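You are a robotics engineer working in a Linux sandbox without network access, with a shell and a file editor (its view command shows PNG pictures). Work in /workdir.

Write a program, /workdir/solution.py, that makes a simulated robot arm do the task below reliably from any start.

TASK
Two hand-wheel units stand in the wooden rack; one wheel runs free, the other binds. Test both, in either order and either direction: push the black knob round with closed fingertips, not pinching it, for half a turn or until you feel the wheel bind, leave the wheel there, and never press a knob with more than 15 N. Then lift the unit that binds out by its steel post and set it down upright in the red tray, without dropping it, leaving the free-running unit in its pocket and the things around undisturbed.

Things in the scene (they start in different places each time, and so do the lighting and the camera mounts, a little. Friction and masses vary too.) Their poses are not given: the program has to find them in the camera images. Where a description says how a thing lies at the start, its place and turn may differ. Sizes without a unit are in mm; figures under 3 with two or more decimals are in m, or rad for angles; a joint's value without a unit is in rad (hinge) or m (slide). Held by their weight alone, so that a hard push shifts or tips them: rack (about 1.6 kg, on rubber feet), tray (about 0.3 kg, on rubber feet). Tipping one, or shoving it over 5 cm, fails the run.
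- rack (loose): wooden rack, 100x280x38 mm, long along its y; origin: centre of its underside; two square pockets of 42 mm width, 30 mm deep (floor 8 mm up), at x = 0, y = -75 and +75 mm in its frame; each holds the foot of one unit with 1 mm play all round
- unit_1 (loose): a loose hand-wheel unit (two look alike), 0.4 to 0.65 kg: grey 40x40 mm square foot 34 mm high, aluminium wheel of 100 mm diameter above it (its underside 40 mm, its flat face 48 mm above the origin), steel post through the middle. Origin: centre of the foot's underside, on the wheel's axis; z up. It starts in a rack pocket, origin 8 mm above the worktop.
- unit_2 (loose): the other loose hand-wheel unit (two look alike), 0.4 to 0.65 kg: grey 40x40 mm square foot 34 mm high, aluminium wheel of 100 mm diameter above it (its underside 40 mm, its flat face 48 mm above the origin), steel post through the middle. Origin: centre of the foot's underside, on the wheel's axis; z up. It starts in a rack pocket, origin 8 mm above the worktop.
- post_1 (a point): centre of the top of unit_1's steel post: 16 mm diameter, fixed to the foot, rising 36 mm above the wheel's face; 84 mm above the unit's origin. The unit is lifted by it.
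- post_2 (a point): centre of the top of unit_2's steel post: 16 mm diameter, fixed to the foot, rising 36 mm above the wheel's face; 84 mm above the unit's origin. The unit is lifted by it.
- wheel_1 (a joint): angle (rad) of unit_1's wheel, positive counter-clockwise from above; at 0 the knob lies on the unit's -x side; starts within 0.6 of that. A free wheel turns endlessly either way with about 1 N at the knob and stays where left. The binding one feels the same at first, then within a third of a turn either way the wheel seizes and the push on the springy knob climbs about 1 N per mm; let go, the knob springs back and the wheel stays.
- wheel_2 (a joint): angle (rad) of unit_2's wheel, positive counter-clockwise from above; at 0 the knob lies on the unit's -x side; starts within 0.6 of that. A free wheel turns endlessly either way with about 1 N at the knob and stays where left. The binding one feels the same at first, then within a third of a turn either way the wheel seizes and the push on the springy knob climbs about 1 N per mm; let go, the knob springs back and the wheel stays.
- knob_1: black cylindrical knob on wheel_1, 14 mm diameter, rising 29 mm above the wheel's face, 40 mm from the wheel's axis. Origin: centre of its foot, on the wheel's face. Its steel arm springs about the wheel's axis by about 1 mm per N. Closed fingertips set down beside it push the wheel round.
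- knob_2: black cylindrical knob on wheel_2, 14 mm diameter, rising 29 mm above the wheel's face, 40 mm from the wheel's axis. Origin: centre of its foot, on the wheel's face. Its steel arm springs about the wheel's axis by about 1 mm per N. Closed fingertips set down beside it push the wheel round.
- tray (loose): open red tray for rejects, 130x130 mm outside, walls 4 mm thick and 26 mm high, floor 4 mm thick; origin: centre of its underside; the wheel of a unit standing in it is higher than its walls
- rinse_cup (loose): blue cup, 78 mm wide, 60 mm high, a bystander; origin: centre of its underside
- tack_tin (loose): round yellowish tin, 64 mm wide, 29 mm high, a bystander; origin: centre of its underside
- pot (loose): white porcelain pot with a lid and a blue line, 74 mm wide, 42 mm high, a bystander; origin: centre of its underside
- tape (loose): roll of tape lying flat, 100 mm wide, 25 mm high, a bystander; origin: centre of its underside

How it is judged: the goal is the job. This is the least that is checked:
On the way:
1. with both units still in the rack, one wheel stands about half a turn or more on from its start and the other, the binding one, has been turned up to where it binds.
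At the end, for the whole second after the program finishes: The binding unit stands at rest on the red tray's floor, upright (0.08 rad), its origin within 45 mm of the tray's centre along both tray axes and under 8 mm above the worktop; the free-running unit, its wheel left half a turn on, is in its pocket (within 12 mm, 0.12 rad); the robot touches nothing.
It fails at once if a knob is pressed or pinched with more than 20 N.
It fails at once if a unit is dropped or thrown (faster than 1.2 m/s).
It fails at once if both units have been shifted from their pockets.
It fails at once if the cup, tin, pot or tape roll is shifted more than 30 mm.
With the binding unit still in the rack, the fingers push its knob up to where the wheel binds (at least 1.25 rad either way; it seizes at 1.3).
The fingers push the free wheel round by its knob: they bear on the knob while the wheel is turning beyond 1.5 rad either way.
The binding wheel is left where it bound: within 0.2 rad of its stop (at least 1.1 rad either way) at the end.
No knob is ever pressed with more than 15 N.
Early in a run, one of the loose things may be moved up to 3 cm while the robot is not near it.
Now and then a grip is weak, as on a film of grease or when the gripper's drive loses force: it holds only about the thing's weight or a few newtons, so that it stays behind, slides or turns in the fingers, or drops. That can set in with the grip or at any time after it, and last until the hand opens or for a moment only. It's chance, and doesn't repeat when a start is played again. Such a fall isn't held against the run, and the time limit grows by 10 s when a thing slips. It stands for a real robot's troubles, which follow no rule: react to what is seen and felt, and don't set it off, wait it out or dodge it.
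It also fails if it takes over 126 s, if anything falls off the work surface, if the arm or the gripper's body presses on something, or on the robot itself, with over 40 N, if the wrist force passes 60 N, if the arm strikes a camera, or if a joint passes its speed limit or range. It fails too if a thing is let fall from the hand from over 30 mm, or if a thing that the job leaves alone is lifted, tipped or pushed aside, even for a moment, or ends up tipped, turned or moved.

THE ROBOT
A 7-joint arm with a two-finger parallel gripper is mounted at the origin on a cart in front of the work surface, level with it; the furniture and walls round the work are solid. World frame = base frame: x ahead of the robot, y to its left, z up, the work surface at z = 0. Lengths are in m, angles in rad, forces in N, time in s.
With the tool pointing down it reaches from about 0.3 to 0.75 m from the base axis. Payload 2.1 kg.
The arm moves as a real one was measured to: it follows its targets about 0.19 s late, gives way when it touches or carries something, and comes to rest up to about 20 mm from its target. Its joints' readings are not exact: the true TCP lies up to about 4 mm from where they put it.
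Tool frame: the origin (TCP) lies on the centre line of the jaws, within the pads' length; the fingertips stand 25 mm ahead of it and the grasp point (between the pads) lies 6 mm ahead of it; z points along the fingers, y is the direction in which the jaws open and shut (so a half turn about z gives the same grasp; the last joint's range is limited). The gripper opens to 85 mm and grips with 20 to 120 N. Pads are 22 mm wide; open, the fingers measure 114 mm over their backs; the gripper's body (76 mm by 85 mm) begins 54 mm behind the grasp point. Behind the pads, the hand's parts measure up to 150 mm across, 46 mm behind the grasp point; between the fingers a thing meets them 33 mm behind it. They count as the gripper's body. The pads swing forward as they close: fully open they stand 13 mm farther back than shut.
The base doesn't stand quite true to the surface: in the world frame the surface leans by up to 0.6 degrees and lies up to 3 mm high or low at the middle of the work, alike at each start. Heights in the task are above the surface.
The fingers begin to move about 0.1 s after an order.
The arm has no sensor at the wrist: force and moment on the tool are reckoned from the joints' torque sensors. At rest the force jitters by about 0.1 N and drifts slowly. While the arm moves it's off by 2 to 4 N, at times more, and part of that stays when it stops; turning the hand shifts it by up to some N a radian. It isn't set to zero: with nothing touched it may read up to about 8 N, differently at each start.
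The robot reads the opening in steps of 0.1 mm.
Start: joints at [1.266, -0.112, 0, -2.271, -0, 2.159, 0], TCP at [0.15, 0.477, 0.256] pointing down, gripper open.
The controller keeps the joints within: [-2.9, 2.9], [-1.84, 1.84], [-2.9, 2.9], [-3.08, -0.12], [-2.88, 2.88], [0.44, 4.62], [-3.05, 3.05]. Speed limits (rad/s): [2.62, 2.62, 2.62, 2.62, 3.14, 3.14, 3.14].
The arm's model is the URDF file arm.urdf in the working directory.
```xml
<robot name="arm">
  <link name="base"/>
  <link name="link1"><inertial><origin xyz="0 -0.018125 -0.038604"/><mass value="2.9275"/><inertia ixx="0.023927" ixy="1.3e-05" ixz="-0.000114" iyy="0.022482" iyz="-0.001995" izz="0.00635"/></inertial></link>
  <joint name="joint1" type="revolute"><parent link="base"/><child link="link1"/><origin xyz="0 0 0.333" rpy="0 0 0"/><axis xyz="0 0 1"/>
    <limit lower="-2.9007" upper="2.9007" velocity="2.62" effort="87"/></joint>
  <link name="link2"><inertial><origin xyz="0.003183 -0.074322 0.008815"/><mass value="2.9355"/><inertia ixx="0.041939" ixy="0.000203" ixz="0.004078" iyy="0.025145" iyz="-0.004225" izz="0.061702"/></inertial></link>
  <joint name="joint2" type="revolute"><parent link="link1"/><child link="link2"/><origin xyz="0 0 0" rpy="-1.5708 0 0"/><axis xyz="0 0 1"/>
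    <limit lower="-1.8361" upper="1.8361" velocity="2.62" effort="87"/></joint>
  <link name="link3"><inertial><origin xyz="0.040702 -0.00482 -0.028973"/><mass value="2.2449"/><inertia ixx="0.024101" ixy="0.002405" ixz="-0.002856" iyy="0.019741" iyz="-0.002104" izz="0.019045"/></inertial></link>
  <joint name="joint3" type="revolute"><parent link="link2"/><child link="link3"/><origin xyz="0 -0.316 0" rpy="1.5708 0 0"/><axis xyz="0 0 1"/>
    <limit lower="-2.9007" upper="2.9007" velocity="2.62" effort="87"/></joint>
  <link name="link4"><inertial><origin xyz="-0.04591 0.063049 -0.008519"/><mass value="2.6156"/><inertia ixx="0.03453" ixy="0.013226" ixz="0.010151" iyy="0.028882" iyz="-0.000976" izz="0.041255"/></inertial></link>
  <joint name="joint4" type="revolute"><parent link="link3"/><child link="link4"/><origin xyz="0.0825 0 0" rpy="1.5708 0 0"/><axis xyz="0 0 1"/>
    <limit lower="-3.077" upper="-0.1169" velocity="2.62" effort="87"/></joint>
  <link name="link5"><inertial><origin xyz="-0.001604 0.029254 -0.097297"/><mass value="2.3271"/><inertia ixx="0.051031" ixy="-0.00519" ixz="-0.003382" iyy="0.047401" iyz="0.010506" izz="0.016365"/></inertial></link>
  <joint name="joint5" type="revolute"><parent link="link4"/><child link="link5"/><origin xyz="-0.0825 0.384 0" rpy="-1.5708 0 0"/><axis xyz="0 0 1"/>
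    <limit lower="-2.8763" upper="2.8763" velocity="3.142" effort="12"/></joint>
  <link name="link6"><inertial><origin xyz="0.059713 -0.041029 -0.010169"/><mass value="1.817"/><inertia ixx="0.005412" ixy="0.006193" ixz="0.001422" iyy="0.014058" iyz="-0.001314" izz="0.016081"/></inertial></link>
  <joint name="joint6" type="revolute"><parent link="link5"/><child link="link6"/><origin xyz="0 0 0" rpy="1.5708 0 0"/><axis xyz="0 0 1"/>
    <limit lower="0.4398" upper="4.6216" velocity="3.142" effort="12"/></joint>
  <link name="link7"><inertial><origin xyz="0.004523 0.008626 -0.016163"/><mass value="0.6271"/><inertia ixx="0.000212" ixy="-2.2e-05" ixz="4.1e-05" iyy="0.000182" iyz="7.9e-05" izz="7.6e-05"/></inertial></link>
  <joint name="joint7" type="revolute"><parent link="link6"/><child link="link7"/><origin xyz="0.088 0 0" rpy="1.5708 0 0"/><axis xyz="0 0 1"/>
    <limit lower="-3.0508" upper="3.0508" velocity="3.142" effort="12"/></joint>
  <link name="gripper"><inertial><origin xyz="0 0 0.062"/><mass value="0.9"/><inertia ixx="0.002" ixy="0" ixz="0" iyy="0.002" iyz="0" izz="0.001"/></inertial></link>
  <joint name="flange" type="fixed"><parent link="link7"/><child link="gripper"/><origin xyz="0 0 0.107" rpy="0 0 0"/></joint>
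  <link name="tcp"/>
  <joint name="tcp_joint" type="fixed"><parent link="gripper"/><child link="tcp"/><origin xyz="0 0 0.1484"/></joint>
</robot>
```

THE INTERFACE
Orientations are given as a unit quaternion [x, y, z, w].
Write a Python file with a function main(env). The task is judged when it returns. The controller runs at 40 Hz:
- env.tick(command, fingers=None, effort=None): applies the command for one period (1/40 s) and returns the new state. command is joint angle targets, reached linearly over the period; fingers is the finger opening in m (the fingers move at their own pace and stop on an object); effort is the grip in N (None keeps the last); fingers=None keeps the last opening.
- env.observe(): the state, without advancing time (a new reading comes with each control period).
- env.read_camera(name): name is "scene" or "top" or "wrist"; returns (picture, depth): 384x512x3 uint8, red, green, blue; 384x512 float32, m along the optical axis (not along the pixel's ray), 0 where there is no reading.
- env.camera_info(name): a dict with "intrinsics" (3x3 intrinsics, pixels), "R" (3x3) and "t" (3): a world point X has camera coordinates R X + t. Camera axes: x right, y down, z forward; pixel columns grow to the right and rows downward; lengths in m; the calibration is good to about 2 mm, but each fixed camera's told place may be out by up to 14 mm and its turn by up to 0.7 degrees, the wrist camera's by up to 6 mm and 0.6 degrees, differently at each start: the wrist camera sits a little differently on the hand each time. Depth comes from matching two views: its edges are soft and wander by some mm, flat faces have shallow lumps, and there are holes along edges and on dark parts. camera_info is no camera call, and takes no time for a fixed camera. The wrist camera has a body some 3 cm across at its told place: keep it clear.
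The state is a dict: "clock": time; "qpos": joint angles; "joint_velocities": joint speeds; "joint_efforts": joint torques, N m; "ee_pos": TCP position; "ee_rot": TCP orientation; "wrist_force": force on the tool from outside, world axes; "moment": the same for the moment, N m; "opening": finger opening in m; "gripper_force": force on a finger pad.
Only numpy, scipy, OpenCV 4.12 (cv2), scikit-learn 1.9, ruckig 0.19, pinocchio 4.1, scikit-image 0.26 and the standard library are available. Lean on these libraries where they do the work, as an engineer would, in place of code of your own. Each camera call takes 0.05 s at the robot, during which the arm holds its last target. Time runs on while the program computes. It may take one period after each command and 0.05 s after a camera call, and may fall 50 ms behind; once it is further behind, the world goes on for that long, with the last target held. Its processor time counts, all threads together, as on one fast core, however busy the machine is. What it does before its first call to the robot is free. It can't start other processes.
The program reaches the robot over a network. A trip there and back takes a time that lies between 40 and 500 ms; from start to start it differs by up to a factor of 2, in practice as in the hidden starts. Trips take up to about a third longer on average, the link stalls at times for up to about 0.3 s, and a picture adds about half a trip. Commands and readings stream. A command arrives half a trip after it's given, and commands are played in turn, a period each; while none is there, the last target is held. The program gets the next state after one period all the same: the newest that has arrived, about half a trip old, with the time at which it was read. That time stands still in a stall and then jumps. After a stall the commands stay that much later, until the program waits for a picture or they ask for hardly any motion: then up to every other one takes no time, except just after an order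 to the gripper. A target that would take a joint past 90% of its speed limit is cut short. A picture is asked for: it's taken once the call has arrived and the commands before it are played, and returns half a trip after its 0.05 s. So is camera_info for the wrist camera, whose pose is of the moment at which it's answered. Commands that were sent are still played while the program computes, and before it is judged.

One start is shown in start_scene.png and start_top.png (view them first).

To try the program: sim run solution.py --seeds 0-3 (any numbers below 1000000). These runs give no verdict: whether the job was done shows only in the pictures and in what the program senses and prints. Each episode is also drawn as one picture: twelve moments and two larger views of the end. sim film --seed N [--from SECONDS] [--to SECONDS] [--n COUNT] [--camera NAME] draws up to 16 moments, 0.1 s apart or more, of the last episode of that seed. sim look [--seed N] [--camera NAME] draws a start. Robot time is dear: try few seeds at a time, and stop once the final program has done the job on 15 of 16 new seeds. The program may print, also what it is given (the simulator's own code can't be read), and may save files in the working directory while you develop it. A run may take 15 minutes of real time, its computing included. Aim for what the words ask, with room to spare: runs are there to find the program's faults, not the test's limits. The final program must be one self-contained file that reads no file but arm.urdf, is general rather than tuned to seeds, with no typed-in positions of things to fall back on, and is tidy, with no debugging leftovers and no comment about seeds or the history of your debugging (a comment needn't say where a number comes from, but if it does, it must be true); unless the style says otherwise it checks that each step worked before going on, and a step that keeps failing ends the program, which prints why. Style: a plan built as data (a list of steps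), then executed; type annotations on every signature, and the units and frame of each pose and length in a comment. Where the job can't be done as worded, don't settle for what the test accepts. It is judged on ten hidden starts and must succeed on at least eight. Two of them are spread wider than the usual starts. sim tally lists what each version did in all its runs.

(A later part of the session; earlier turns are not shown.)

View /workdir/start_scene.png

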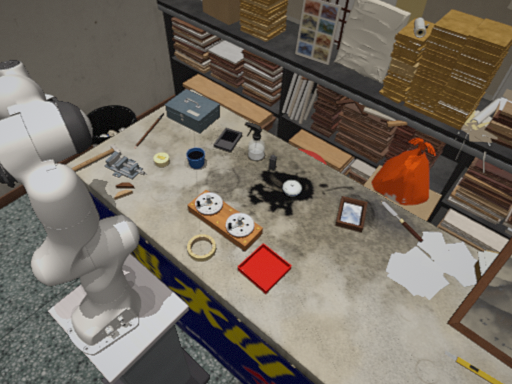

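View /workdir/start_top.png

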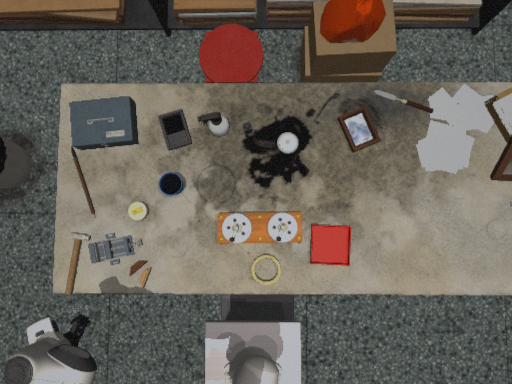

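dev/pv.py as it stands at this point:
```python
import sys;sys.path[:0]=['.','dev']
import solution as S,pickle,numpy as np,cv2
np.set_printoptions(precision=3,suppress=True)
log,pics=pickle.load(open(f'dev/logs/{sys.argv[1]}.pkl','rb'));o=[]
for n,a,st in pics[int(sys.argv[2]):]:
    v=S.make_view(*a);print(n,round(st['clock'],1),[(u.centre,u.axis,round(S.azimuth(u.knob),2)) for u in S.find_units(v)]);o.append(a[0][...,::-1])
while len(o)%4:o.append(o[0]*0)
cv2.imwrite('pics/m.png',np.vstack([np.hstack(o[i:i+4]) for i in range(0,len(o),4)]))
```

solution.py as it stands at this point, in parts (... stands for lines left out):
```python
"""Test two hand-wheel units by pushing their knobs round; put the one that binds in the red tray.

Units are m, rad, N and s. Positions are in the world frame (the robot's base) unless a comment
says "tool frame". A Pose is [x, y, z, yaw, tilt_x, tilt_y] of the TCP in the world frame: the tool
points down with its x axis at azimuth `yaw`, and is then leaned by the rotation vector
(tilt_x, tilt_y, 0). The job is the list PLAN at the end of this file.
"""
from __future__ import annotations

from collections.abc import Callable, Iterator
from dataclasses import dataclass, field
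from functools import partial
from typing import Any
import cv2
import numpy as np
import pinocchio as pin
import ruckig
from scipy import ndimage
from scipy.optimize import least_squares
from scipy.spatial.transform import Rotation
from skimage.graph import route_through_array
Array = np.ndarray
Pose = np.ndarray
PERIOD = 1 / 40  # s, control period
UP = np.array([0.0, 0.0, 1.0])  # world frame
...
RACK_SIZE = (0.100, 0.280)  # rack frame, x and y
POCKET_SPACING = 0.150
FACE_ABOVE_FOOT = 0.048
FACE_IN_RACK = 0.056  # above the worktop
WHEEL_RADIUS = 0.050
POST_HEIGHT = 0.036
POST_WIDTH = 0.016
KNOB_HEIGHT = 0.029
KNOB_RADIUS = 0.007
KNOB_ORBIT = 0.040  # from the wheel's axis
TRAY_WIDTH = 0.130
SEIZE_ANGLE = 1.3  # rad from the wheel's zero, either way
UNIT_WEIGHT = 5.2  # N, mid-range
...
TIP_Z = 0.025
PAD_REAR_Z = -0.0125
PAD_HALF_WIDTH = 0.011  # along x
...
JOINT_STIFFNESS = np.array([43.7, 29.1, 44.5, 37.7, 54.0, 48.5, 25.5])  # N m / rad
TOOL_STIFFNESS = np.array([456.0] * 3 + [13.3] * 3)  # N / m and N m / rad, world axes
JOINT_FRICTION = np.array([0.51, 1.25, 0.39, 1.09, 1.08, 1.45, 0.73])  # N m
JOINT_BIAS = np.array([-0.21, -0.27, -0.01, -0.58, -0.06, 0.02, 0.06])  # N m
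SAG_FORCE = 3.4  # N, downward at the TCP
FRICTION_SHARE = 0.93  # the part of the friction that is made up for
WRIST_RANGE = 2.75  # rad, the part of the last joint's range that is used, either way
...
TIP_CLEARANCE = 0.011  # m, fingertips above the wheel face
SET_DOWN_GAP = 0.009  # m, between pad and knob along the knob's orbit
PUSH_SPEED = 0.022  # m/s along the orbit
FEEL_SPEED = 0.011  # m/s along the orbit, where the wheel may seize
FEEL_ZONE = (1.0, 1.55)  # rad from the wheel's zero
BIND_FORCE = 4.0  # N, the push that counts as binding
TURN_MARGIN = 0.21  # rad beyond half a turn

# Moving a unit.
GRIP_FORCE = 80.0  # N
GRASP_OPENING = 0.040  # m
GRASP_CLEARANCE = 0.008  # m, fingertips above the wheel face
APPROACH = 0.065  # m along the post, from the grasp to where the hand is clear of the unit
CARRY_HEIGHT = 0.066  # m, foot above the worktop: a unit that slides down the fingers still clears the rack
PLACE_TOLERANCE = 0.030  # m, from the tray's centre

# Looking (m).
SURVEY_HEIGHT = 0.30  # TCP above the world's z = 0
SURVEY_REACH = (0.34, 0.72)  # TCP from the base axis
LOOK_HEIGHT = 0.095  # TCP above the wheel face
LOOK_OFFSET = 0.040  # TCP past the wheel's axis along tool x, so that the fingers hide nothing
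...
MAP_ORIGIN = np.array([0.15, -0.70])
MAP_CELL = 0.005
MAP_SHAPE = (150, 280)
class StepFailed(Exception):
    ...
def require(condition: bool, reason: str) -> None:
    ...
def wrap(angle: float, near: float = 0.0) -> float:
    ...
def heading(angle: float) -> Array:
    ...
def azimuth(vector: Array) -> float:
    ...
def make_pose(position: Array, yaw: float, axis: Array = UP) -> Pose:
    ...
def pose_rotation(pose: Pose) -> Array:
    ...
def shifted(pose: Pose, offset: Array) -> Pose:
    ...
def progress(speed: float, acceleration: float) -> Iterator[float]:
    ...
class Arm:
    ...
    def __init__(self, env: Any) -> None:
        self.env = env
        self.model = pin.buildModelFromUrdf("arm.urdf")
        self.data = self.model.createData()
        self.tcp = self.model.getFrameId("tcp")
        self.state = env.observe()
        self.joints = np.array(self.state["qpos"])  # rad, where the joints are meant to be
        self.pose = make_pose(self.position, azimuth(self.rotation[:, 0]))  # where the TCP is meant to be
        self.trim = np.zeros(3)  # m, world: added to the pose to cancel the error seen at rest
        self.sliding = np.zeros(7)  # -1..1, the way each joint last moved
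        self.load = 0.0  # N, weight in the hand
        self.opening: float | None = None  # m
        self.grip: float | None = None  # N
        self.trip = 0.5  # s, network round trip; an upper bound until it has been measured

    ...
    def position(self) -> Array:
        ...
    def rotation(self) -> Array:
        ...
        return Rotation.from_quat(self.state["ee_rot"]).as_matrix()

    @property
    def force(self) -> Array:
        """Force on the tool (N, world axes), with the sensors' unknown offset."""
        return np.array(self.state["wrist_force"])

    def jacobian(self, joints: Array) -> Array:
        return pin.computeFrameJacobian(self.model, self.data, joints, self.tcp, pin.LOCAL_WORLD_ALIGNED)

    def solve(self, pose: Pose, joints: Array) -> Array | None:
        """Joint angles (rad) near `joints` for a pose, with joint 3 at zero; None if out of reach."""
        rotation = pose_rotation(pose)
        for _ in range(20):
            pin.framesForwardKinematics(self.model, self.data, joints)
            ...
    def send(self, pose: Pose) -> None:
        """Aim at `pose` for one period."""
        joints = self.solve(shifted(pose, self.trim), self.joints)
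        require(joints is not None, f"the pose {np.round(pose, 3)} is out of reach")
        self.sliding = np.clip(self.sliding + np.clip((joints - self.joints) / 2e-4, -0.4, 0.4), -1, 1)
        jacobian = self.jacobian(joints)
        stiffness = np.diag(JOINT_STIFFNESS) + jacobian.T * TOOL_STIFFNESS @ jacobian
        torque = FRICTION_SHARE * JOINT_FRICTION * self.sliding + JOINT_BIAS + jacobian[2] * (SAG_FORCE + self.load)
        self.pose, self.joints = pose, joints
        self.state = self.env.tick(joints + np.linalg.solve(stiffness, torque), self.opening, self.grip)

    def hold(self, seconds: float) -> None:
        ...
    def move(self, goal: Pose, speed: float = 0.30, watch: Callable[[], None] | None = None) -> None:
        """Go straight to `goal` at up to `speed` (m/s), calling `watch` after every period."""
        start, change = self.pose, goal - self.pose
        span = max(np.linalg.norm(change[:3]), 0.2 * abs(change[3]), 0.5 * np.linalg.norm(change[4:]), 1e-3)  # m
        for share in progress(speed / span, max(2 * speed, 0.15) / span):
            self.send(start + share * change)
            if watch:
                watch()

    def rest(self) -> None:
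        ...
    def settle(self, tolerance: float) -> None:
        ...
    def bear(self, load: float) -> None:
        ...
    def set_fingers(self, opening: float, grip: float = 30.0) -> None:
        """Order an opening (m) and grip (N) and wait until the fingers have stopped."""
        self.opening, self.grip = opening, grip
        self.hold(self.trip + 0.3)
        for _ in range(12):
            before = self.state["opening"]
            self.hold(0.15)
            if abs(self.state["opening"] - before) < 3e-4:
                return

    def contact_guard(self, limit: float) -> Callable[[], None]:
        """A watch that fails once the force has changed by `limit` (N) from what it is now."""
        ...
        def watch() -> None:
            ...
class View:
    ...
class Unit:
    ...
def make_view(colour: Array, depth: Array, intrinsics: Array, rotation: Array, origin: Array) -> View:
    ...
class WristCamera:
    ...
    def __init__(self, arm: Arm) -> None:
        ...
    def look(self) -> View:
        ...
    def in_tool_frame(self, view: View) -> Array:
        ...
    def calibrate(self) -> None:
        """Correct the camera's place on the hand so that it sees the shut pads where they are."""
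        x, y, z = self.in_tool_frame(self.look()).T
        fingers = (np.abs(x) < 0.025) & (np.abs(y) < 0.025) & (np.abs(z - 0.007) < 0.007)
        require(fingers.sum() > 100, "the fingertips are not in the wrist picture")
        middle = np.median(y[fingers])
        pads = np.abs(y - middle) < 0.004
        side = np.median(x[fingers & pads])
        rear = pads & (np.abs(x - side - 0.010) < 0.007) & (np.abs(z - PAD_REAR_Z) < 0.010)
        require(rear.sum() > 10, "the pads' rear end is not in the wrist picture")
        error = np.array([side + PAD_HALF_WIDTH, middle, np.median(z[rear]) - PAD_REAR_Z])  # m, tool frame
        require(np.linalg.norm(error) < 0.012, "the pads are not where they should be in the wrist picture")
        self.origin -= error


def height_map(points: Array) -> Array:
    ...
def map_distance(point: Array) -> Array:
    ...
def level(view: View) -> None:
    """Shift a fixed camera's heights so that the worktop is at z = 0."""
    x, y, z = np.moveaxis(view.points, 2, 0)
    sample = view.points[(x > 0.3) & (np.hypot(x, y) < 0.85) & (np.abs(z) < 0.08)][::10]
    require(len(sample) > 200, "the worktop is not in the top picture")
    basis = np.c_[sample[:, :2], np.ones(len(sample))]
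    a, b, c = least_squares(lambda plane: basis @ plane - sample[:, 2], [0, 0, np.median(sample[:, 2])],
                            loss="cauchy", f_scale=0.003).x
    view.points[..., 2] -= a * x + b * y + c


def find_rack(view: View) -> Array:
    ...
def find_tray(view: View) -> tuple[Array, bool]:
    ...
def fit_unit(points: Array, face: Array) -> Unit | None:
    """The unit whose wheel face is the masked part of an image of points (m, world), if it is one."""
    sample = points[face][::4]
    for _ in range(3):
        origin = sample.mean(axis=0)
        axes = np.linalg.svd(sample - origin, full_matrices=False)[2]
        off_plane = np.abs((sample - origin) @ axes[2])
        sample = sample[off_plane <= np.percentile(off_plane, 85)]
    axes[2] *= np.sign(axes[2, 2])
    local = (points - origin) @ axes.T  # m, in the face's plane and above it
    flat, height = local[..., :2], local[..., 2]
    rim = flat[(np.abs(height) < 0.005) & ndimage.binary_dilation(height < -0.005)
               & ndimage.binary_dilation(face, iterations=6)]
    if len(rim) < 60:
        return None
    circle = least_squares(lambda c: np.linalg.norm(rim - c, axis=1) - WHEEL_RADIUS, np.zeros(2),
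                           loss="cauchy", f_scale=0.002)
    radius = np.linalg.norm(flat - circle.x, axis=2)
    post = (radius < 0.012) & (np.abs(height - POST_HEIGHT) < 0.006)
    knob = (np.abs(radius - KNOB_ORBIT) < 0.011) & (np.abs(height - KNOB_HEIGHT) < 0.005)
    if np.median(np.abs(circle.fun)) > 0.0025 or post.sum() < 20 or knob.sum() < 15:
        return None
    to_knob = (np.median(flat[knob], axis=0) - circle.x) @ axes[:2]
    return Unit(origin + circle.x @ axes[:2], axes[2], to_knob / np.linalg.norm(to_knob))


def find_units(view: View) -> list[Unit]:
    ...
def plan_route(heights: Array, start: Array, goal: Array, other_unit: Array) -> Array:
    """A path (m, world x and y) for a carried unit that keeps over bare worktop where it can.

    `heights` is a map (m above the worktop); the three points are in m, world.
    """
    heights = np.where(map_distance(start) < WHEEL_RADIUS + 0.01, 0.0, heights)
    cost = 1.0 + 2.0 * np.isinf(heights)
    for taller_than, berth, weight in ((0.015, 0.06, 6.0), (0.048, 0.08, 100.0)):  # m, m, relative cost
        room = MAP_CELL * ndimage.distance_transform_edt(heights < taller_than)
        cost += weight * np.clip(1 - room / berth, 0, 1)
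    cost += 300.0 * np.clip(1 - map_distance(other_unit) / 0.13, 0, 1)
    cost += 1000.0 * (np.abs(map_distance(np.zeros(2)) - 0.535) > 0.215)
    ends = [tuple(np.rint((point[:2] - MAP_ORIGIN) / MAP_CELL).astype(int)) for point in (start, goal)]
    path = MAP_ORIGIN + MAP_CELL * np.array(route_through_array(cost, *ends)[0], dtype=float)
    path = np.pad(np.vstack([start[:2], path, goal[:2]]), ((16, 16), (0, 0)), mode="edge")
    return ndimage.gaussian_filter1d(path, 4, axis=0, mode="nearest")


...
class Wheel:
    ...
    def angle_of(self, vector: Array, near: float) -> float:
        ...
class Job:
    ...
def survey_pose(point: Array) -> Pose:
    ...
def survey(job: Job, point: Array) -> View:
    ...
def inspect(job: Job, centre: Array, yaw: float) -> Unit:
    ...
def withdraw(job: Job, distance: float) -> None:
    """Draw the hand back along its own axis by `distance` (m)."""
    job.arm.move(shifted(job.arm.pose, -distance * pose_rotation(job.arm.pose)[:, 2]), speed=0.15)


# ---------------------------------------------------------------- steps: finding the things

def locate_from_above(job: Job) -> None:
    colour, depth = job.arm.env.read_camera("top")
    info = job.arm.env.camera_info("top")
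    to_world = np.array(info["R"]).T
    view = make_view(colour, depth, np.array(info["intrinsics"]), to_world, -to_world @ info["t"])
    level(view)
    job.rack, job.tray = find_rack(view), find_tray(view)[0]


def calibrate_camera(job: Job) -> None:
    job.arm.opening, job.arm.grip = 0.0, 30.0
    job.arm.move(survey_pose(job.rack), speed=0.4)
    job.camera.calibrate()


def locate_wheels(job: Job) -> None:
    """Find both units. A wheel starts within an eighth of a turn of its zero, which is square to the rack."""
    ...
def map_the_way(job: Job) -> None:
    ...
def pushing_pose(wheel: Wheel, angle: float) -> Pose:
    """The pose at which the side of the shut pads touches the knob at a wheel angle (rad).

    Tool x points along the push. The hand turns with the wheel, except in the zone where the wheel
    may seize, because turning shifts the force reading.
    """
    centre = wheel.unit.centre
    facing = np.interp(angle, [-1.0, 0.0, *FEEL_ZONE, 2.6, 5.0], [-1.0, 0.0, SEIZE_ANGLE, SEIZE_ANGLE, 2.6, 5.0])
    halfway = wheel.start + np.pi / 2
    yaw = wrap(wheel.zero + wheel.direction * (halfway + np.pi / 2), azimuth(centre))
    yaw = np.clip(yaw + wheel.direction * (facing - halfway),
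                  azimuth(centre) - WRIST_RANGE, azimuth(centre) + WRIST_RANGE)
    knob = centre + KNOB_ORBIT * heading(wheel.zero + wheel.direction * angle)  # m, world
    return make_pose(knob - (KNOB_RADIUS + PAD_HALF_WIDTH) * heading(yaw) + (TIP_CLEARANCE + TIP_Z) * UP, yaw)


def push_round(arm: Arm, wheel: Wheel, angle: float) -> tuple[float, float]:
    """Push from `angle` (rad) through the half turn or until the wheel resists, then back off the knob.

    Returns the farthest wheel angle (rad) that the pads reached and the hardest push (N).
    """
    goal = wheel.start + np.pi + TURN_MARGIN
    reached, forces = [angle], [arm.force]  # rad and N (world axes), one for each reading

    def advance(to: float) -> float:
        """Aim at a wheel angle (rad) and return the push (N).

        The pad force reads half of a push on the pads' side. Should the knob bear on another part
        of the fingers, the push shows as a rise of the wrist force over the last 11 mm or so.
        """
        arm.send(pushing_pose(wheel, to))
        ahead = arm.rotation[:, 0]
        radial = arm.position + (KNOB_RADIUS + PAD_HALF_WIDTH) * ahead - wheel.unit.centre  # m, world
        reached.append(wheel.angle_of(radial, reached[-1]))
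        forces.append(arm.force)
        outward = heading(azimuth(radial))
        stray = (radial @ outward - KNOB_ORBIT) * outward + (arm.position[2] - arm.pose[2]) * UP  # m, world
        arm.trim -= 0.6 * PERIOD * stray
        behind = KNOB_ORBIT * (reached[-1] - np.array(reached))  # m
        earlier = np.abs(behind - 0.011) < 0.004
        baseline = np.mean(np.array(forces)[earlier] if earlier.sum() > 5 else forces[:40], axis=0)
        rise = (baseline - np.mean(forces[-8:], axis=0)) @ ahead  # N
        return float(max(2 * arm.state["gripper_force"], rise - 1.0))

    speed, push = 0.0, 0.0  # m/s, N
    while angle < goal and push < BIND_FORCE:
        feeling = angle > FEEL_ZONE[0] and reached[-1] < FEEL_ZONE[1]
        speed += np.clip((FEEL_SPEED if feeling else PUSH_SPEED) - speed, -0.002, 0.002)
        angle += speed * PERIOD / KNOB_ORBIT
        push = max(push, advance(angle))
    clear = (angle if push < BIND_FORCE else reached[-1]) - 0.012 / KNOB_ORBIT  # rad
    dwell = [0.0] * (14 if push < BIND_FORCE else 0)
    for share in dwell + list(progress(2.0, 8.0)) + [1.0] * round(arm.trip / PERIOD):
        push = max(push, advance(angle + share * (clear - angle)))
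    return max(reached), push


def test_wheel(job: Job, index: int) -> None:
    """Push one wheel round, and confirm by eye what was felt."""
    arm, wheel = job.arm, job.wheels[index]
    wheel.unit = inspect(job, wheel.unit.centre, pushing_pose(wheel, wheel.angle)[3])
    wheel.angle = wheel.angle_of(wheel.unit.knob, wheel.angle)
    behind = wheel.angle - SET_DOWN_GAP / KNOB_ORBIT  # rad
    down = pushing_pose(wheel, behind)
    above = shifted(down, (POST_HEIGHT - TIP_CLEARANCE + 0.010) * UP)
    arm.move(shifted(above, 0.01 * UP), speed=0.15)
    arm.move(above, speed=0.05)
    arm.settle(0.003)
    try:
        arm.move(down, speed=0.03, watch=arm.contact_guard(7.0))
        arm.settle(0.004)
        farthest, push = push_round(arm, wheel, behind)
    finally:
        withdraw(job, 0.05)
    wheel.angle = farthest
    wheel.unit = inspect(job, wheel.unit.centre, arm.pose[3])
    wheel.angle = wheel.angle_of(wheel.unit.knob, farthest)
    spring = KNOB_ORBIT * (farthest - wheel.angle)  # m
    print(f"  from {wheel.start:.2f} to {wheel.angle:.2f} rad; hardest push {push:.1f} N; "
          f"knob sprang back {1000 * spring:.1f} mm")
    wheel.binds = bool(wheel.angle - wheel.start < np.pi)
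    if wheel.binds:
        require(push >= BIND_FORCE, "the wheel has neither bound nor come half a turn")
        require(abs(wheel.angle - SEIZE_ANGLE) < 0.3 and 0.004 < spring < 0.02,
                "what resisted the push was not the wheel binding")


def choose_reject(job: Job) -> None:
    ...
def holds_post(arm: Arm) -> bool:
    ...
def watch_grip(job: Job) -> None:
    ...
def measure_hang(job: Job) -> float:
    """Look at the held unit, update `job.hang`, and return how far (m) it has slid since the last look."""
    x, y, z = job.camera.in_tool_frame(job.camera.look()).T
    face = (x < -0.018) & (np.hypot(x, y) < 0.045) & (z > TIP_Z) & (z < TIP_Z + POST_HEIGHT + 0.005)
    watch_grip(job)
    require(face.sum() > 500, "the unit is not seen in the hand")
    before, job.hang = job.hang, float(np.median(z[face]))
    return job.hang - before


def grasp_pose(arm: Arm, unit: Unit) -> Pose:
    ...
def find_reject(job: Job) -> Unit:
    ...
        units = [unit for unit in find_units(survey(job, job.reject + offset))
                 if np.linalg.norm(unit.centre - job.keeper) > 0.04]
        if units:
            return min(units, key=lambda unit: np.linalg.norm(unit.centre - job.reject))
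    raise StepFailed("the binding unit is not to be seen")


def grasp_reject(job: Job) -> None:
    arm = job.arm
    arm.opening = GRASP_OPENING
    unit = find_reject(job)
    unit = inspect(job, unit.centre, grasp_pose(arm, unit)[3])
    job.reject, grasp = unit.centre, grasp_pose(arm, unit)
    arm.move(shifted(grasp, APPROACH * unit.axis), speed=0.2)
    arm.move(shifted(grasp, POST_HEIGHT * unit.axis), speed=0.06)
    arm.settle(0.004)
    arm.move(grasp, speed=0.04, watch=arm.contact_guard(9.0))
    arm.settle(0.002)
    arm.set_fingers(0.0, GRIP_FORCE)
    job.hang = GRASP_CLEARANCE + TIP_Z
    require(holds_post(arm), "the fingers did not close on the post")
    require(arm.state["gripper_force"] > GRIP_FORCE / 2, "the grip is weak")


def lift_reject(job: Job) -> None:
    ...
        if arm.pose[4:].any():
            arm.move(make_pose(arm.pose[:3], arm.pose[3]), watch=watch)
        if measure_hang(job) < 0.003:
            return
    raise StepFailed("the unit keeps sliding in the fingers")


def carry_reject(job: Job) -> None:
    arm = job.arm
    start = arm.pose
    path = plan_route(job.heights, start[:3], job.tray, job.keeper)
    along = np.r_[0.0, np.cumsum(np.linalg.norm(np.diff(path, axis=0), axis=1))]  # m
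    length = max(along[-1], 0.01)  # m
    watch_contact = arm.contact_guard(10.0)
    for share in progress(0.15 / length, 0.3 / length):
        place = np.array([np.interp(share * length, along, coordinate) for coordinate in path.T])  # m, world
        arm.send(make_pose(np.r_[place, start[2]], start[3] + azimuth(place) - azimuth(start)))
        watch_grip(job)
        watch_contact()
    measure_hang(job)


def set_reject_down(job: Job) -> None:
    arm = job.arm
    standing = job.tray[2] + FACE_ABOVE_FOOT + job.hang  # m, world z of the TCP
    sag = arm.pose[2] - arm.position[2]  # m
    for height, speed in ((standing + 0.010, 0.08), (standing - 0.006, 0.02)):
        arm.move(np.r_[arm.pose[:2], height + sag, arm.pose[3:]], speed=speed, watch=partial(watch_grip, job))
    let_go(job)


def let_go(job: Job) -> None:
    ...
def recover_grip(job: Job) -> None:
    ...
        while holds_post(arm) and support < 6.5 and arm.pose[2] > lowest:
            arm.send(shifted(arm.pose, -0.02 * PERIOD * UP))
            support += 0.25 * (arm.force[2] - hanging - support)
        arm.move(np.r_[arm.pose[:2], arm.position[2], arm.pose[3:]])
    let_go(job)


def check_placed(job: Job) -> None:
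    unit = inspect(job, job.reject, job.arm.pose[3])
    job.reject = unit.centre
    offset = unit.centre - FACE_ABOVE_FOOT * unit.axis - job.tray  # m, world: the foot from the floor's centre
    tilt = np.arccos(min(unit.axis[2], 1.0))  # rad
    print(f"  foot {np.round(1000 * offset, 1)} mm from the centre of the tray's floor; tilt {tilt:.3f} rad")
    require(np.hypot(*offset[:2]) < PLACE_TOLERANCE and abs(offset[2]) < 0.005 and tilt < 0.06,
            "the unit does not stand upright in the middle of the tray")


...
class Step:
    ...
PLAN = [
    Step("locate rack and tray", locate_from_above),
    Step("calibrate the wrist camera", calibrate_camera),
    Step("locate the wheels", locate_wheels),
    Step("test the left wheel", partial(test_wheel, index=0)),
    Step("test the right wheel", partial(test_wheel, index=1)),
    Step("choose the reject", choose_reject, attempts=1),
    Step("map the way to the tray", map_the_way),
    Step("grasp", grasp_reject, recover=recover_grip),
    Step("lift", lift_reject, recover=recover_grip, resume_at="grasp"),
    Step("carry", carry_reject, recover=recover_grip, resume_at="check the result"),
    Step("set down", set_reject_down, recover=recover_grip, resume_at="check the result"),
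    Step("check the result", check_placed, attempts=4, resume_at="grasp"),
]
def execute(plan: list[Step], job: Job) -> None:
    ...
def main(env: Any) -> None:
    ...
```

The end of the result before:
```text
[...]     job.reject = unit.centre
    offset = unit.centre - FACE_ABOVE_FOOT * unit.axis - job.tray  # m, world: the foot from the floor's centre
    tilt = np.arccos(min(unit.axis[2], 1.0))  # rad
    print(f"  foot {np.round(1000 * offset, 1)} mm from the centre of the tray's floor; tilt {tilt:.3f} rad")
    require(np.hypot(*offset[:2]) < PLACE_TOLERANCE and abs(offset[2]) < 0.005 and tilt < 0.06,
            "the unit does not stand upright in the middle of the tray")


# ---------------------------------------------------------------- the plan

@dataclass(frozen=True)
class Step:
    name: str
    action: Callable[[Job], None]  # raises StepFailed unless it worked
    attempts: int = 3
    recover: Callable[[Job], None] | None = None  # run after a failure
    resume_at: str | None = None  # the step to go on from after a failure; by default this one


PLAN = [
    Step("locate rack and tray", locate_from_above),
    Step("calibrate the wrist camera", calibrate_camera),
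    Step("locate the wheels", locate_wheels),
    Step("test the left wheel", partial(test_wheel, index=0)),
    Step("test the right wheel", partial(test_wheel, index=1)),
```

```bash
cd /workdir; python - <<'E'
s=open('solution.py').read()
def rep(a,b):
    global s
    assert s.count(a)==1,a
    s=s.replace(a,b)
rep("GRASP_OPENING = 0.040  # m","GRASP_OPENING = 0.034  # m: the fingers' backs stay inside the knob's orbit")
rep('''        self.opening, self.grip = opening, grip
        self.hold(self.trip + 0.3)
        for _ in range(12):
            before = self.state["opening"]
            self.hold(0.15)
            if abs(self.state["opening"] - before) < 3e-4:
                return
''','''        self.opening, self.grip = opening, grip
        start = self.state["opening"]  # m
        for _ in range(25):
            before = self.state
            self.hold(0.1)
            now = self.state["opening"]  # m
            answered = abs(now - start) > 0.003 or abs(now - opening) < 0.003
            if answered and self.state["clock"] > before["clock"] + 0.05 and abs(now - before["opening"]) < 3e-4:
                return
''')
rep("added to the pose to cancel the error seen at rest","added to the pose to cancel the error that remains")
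rep("says \"tool frame\". A Pose","says \"tool frame\"; that holds for the bare tolerances and offsets in the code too.\nA Pose")
rep('''A Pose is [x, y, z, yaw, tilt_x, tilt_y] of the TCP in the world frame: the tool
points down with its x axis at azimuth `yaw`, and is then leaned by the rotation vector
(tilt_x, tilt_y, 0). The job is the list PLAN at the end of this file.''','''A Pose is [x, y, z, yaw, tilt_x, tilt_y] of the TCP in the world frame: the tool points down with its
x axis at azimuth `yaw`, and is then leaned by the rotation vector (tilt_x, tilt_y, 0).
The job is the list PLAN at the end of this file.''')
rep("# where the TCP is meant to be","# m and rad, world: TCP target")
rep('''    def jacobian(self, joints: Array) -> Array:
''','''    def jacobian(self, joints: Array) -> Array:
        """TCP Jacobian (world axes) at `joints` (rad)."""
''')
rep('"""Aim at `pose` for one period."""','"""Aim at `pose` for one period, offsetting the joint targets by what friction and load will cost."""')
rep("start, change = self.pose, goal - self.pose\n","start, change = self.pose, goal - self.pose  # m and rad, world\n")
rep("x, y, z = self.in_tool_frame(self.look()).T\n","x, y, z = self.in_tool_frame(self.look()).T  # m, tool frame\n")
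rep("middle = np.median(y[fingers])\n","middle = np.median(y[fingers])  # m, tool y\n")
rep("side = np.median(x[fingers & pads])\n","side = np.median(x[fingers & pads])  # m, tool x\n")
rep("x, y, z = np.moveaxis(view.points, 2, 0)\n","x, y, z = np.moveaxis(view.points, 2, 0)  # m, world\n")
rep("    sample = points[face][::4]\n","    sample = points[face][::4]  # m, world\n")
rep("    radius = np.linalg.norm(flat - circle.x, axis=2)\n","    radius = np.linalg.norm(flat - circle.x, axis=2)  # m, from the wheel's axis\n")
rep("distance_transform_edt(heights < taller_than)\n","distance_transform_edt(heights < taller_than)  # m\n")
rep("np.abs(map_distance(np.zeros(2)) - 0.535) > 0.215)\n","np.abs(map_distance(np.zeros(2)) - 0.535) > 0.215)  # out of the arm's reach\n")
rep("    centre = wheel.unit.centre\n","    centre = wheel.unit.centre  # m, world\n")
rep("    halfway = wheel.start + np.pi / 2\n","    halfway = wheel.start + np.pi / 2  # rad, wheel angle at which the last joint is kept nearest to mid-range\n")
rep("goal = wheel.start + np.pi + TURN_MARGIN\n","goal = wheel.start + np.pi + TURN_MARGIN  # rad\n")
rep("    dwell = [0.0] * (14 if push < BIND_FORCE else 0)\n","    dwell = [0.0] * (14 if push < BIND_FORCE else 0)  # lets the lagging arm finish the half turn\n")
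rep("down = pushing_pose(wheel, behind)\n","down = pushing_pose(wheel, behind)  # m and rad, world: pads beside the knob\n")
rep("TIP_CLEARANCE + 0.010) * UP)\n","TIP_CLEARANCE + 0.010) * UP)  # m and rad, world: tips over the post\n")
rep("x, y, z = job.camera.in_tool_frame(job.camera.look()).T\n","x, y, z = job.camera.in_tool_frame(job.camera.look()).T  # m, tool frame\n")
rep("job.reject, grasp = unit.centre, grasp_pose(arm, unit)\n","job.reject, grasp = unit.centre, grasp_pose(arm, unit)  # m and rad, world\n")
rep("    start = arm.pose\n    path = plan_route(job.heights, start[:3], job.tray, job.keeper)\n","    start = arm.pose  # m and rad, world\n    path = plan_route(job.heights, start[:3], job.tray, job.keeper)  # m, world x and y\n")
rep("(standing - 0.006, 0.02)):\n","(standing - 0.006, 0.02)):  # m (world z), m/s\n")
rep("def carry_reject(job: Job) -> None:\n",'def carry_reject(job: Job) -> None:\n    """Carry the unit level to above the tray, round the free unit and the things on the worktop."""\n')
rep("def set_reject_down(job: Job) -> None:\n",'def set_reject_down(job: Job) -> None:\n    """Lower until the compliant arm presses the foot lightly on the tray\'s floor, then let go."""\n')
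rep("def grasp_reject(job: Job) -> None:\n",'def grasp_reject(job: Job) -> None:\n    """Find the binding unit, upright or fallen over, and close the fingers on its post."""\n')
rep("def check_placed(job: Job) -> None:\n",'def check_placed(job: Job) -> None:\n    """See that the binding unit stands upright on the tray\'s floor."""\n')
rep("def locate_from_above(job: Job) -> None:\n",'def locate_from_above(job: Job) -> None:\n    """Find the rack and the tray roughly, in the top camera\'s picture."""\n')
rep("def calibrate_camera(job: Job) -> None:\n",'def calibrate_camera(job: Job) -> None:\n    """Shut the fingers on the way to the rack, and calibrate the wrist camera on them."""\n')
open('solution.py','w').write(s)
E
awk 'length>120{print FILENAME": "FNR}' solution.py
cat > dev/t2.py <<'E'
import sys;sys.path[:0]=['.','dev']
import solution as S,pickle,numpy as np,cv2,glob
from scipy.spatial.transform import Rotation as Ro
np.set_printoptions(precision=3,suppress=True)
o=[]
for k in range(7):
    log,pics=pickle.load(open(f'dev/logs/{k}.pkl','rb'));V=[S.make_view(*p[1]) for p in pics[:11]];S.level(V[0])
    st=pics[1][2];x,y,z=((V[1].points[V[1].depth>0]-st['ee_pos'])@Ro.from_quat(st['ee_rot']).as_matrix()).T
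    f=(abs(x)<.025)&(abs(y)<.025)&(abs(z-.007)<.007);m=np.median(y[f]);p=abs(y-m)<.004;sd=np.median(x[f&p]);r=p&(abs(x-sd-.01)<.007)&(abs(z+.0125)<.01)
    print(k,'cal',f.sum(),r.sum(),1e3*np.array([sd+.011,m,np.median(z[r])+.0125]),'rack',S.find_rack(V[0]),S.find_rack(V[2]),'tray',S.find_tray(V[0]),S.find_tray(V[7]))
    U=S.find_units(V[2]);wt=U[0].centre[2]-.056;H=S.height_map(np.vstack([V[7].points,V[8].points])[::2,::2])-wt
    im=cv2.applyColorMap(np.clip(H/.1*255,0,255).astype(np.uint8),cv2.COLORMAP_TURBO);im[np.isinf(H)]=90
    for a,b in (U,U[::-1]):
        P=S.plan_route(H,a.centre,S.find_tray(V[7])[0],b.centre);c=np.rint((P-S.MAP_ORIGIN)/S.MAP_CELL).astype(int);im[c[:,0],c[:,1]]=255
    o.append(cv2.resize(im[::-1,::-1],None,fx=2,fy=2,interpolation=0))
o+= [o[0]*0]*2
cv2.imwrite('pics/m.png',np.vstack([np.hstack(o[i:i+3]) for i in (0,3,6)]))
E
python dev/t2.py
```

View /workdir/pics/m.png

```text
0 cal 1317 631 [ 5.592  0.544 -1.985] rack [0.58  0.065 0.   ] [0.575 0.06  0.   ] tray (array([ 0.562, -0.211,  0.004]), True) (array([ 0.57 , -0.206,  0.002]), True)
1 cal 1294 472 [ 0.84  -1.689 -3.218] rack [0.515 0.085 0.   ] [0.5   0.075 0.   ] tray (array([ 0.504, -0.25 ,  0.003]), True) (array([ 0.486, -0.289,  0.006]), True)
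2 cal 1143 499 [-0.88   1.442 -3.363] rack [0.605 0.09  0.   ] [0.61 0.07 0.  ] tray (array([ 0.427, -0.237,  0.004]), True) (array([ 0.415, -0.248,  0.004]), True)
3 cal 1260 777 [4.377 4.712 1.001] rack [ 0.59  -0.015  0.   ] [ 0.59  -0.035  0.   ] tray (array([ 0.521, -0.294,  0.006]), True) (array([ 0.531, -0.328,  0.004]), True)
4 cal 1301 725 [ 5.477 -0.557 -2.515] rack [0.515 0.11  0.   ] [0.535 0.11  0.   ] tray (array([ 0.483, -0.424,  0.003]), True) (array([ 0.493, -0.4  ,  0.002]), True)
5 cal 1306 563 [ 3.329 -0.353 -1.538] rack [ 0.515 -0.06   0.   ] [ 0.515 -0.08   0.   ] tray (array([ 0.402, -0.385,  0.005]), True) (array([ 0.423, -0.404,  0.005]), True)
6 cal 1204 509 [ 0.173  5.317 -3.567] rack [0.48 0.08 0.  ] [0.485 0.065 0.   ] tray (array([ 0.542, -0.332,  0.004]), True) (array([ 0.565, -0.33 ,  0.006]), True)
```

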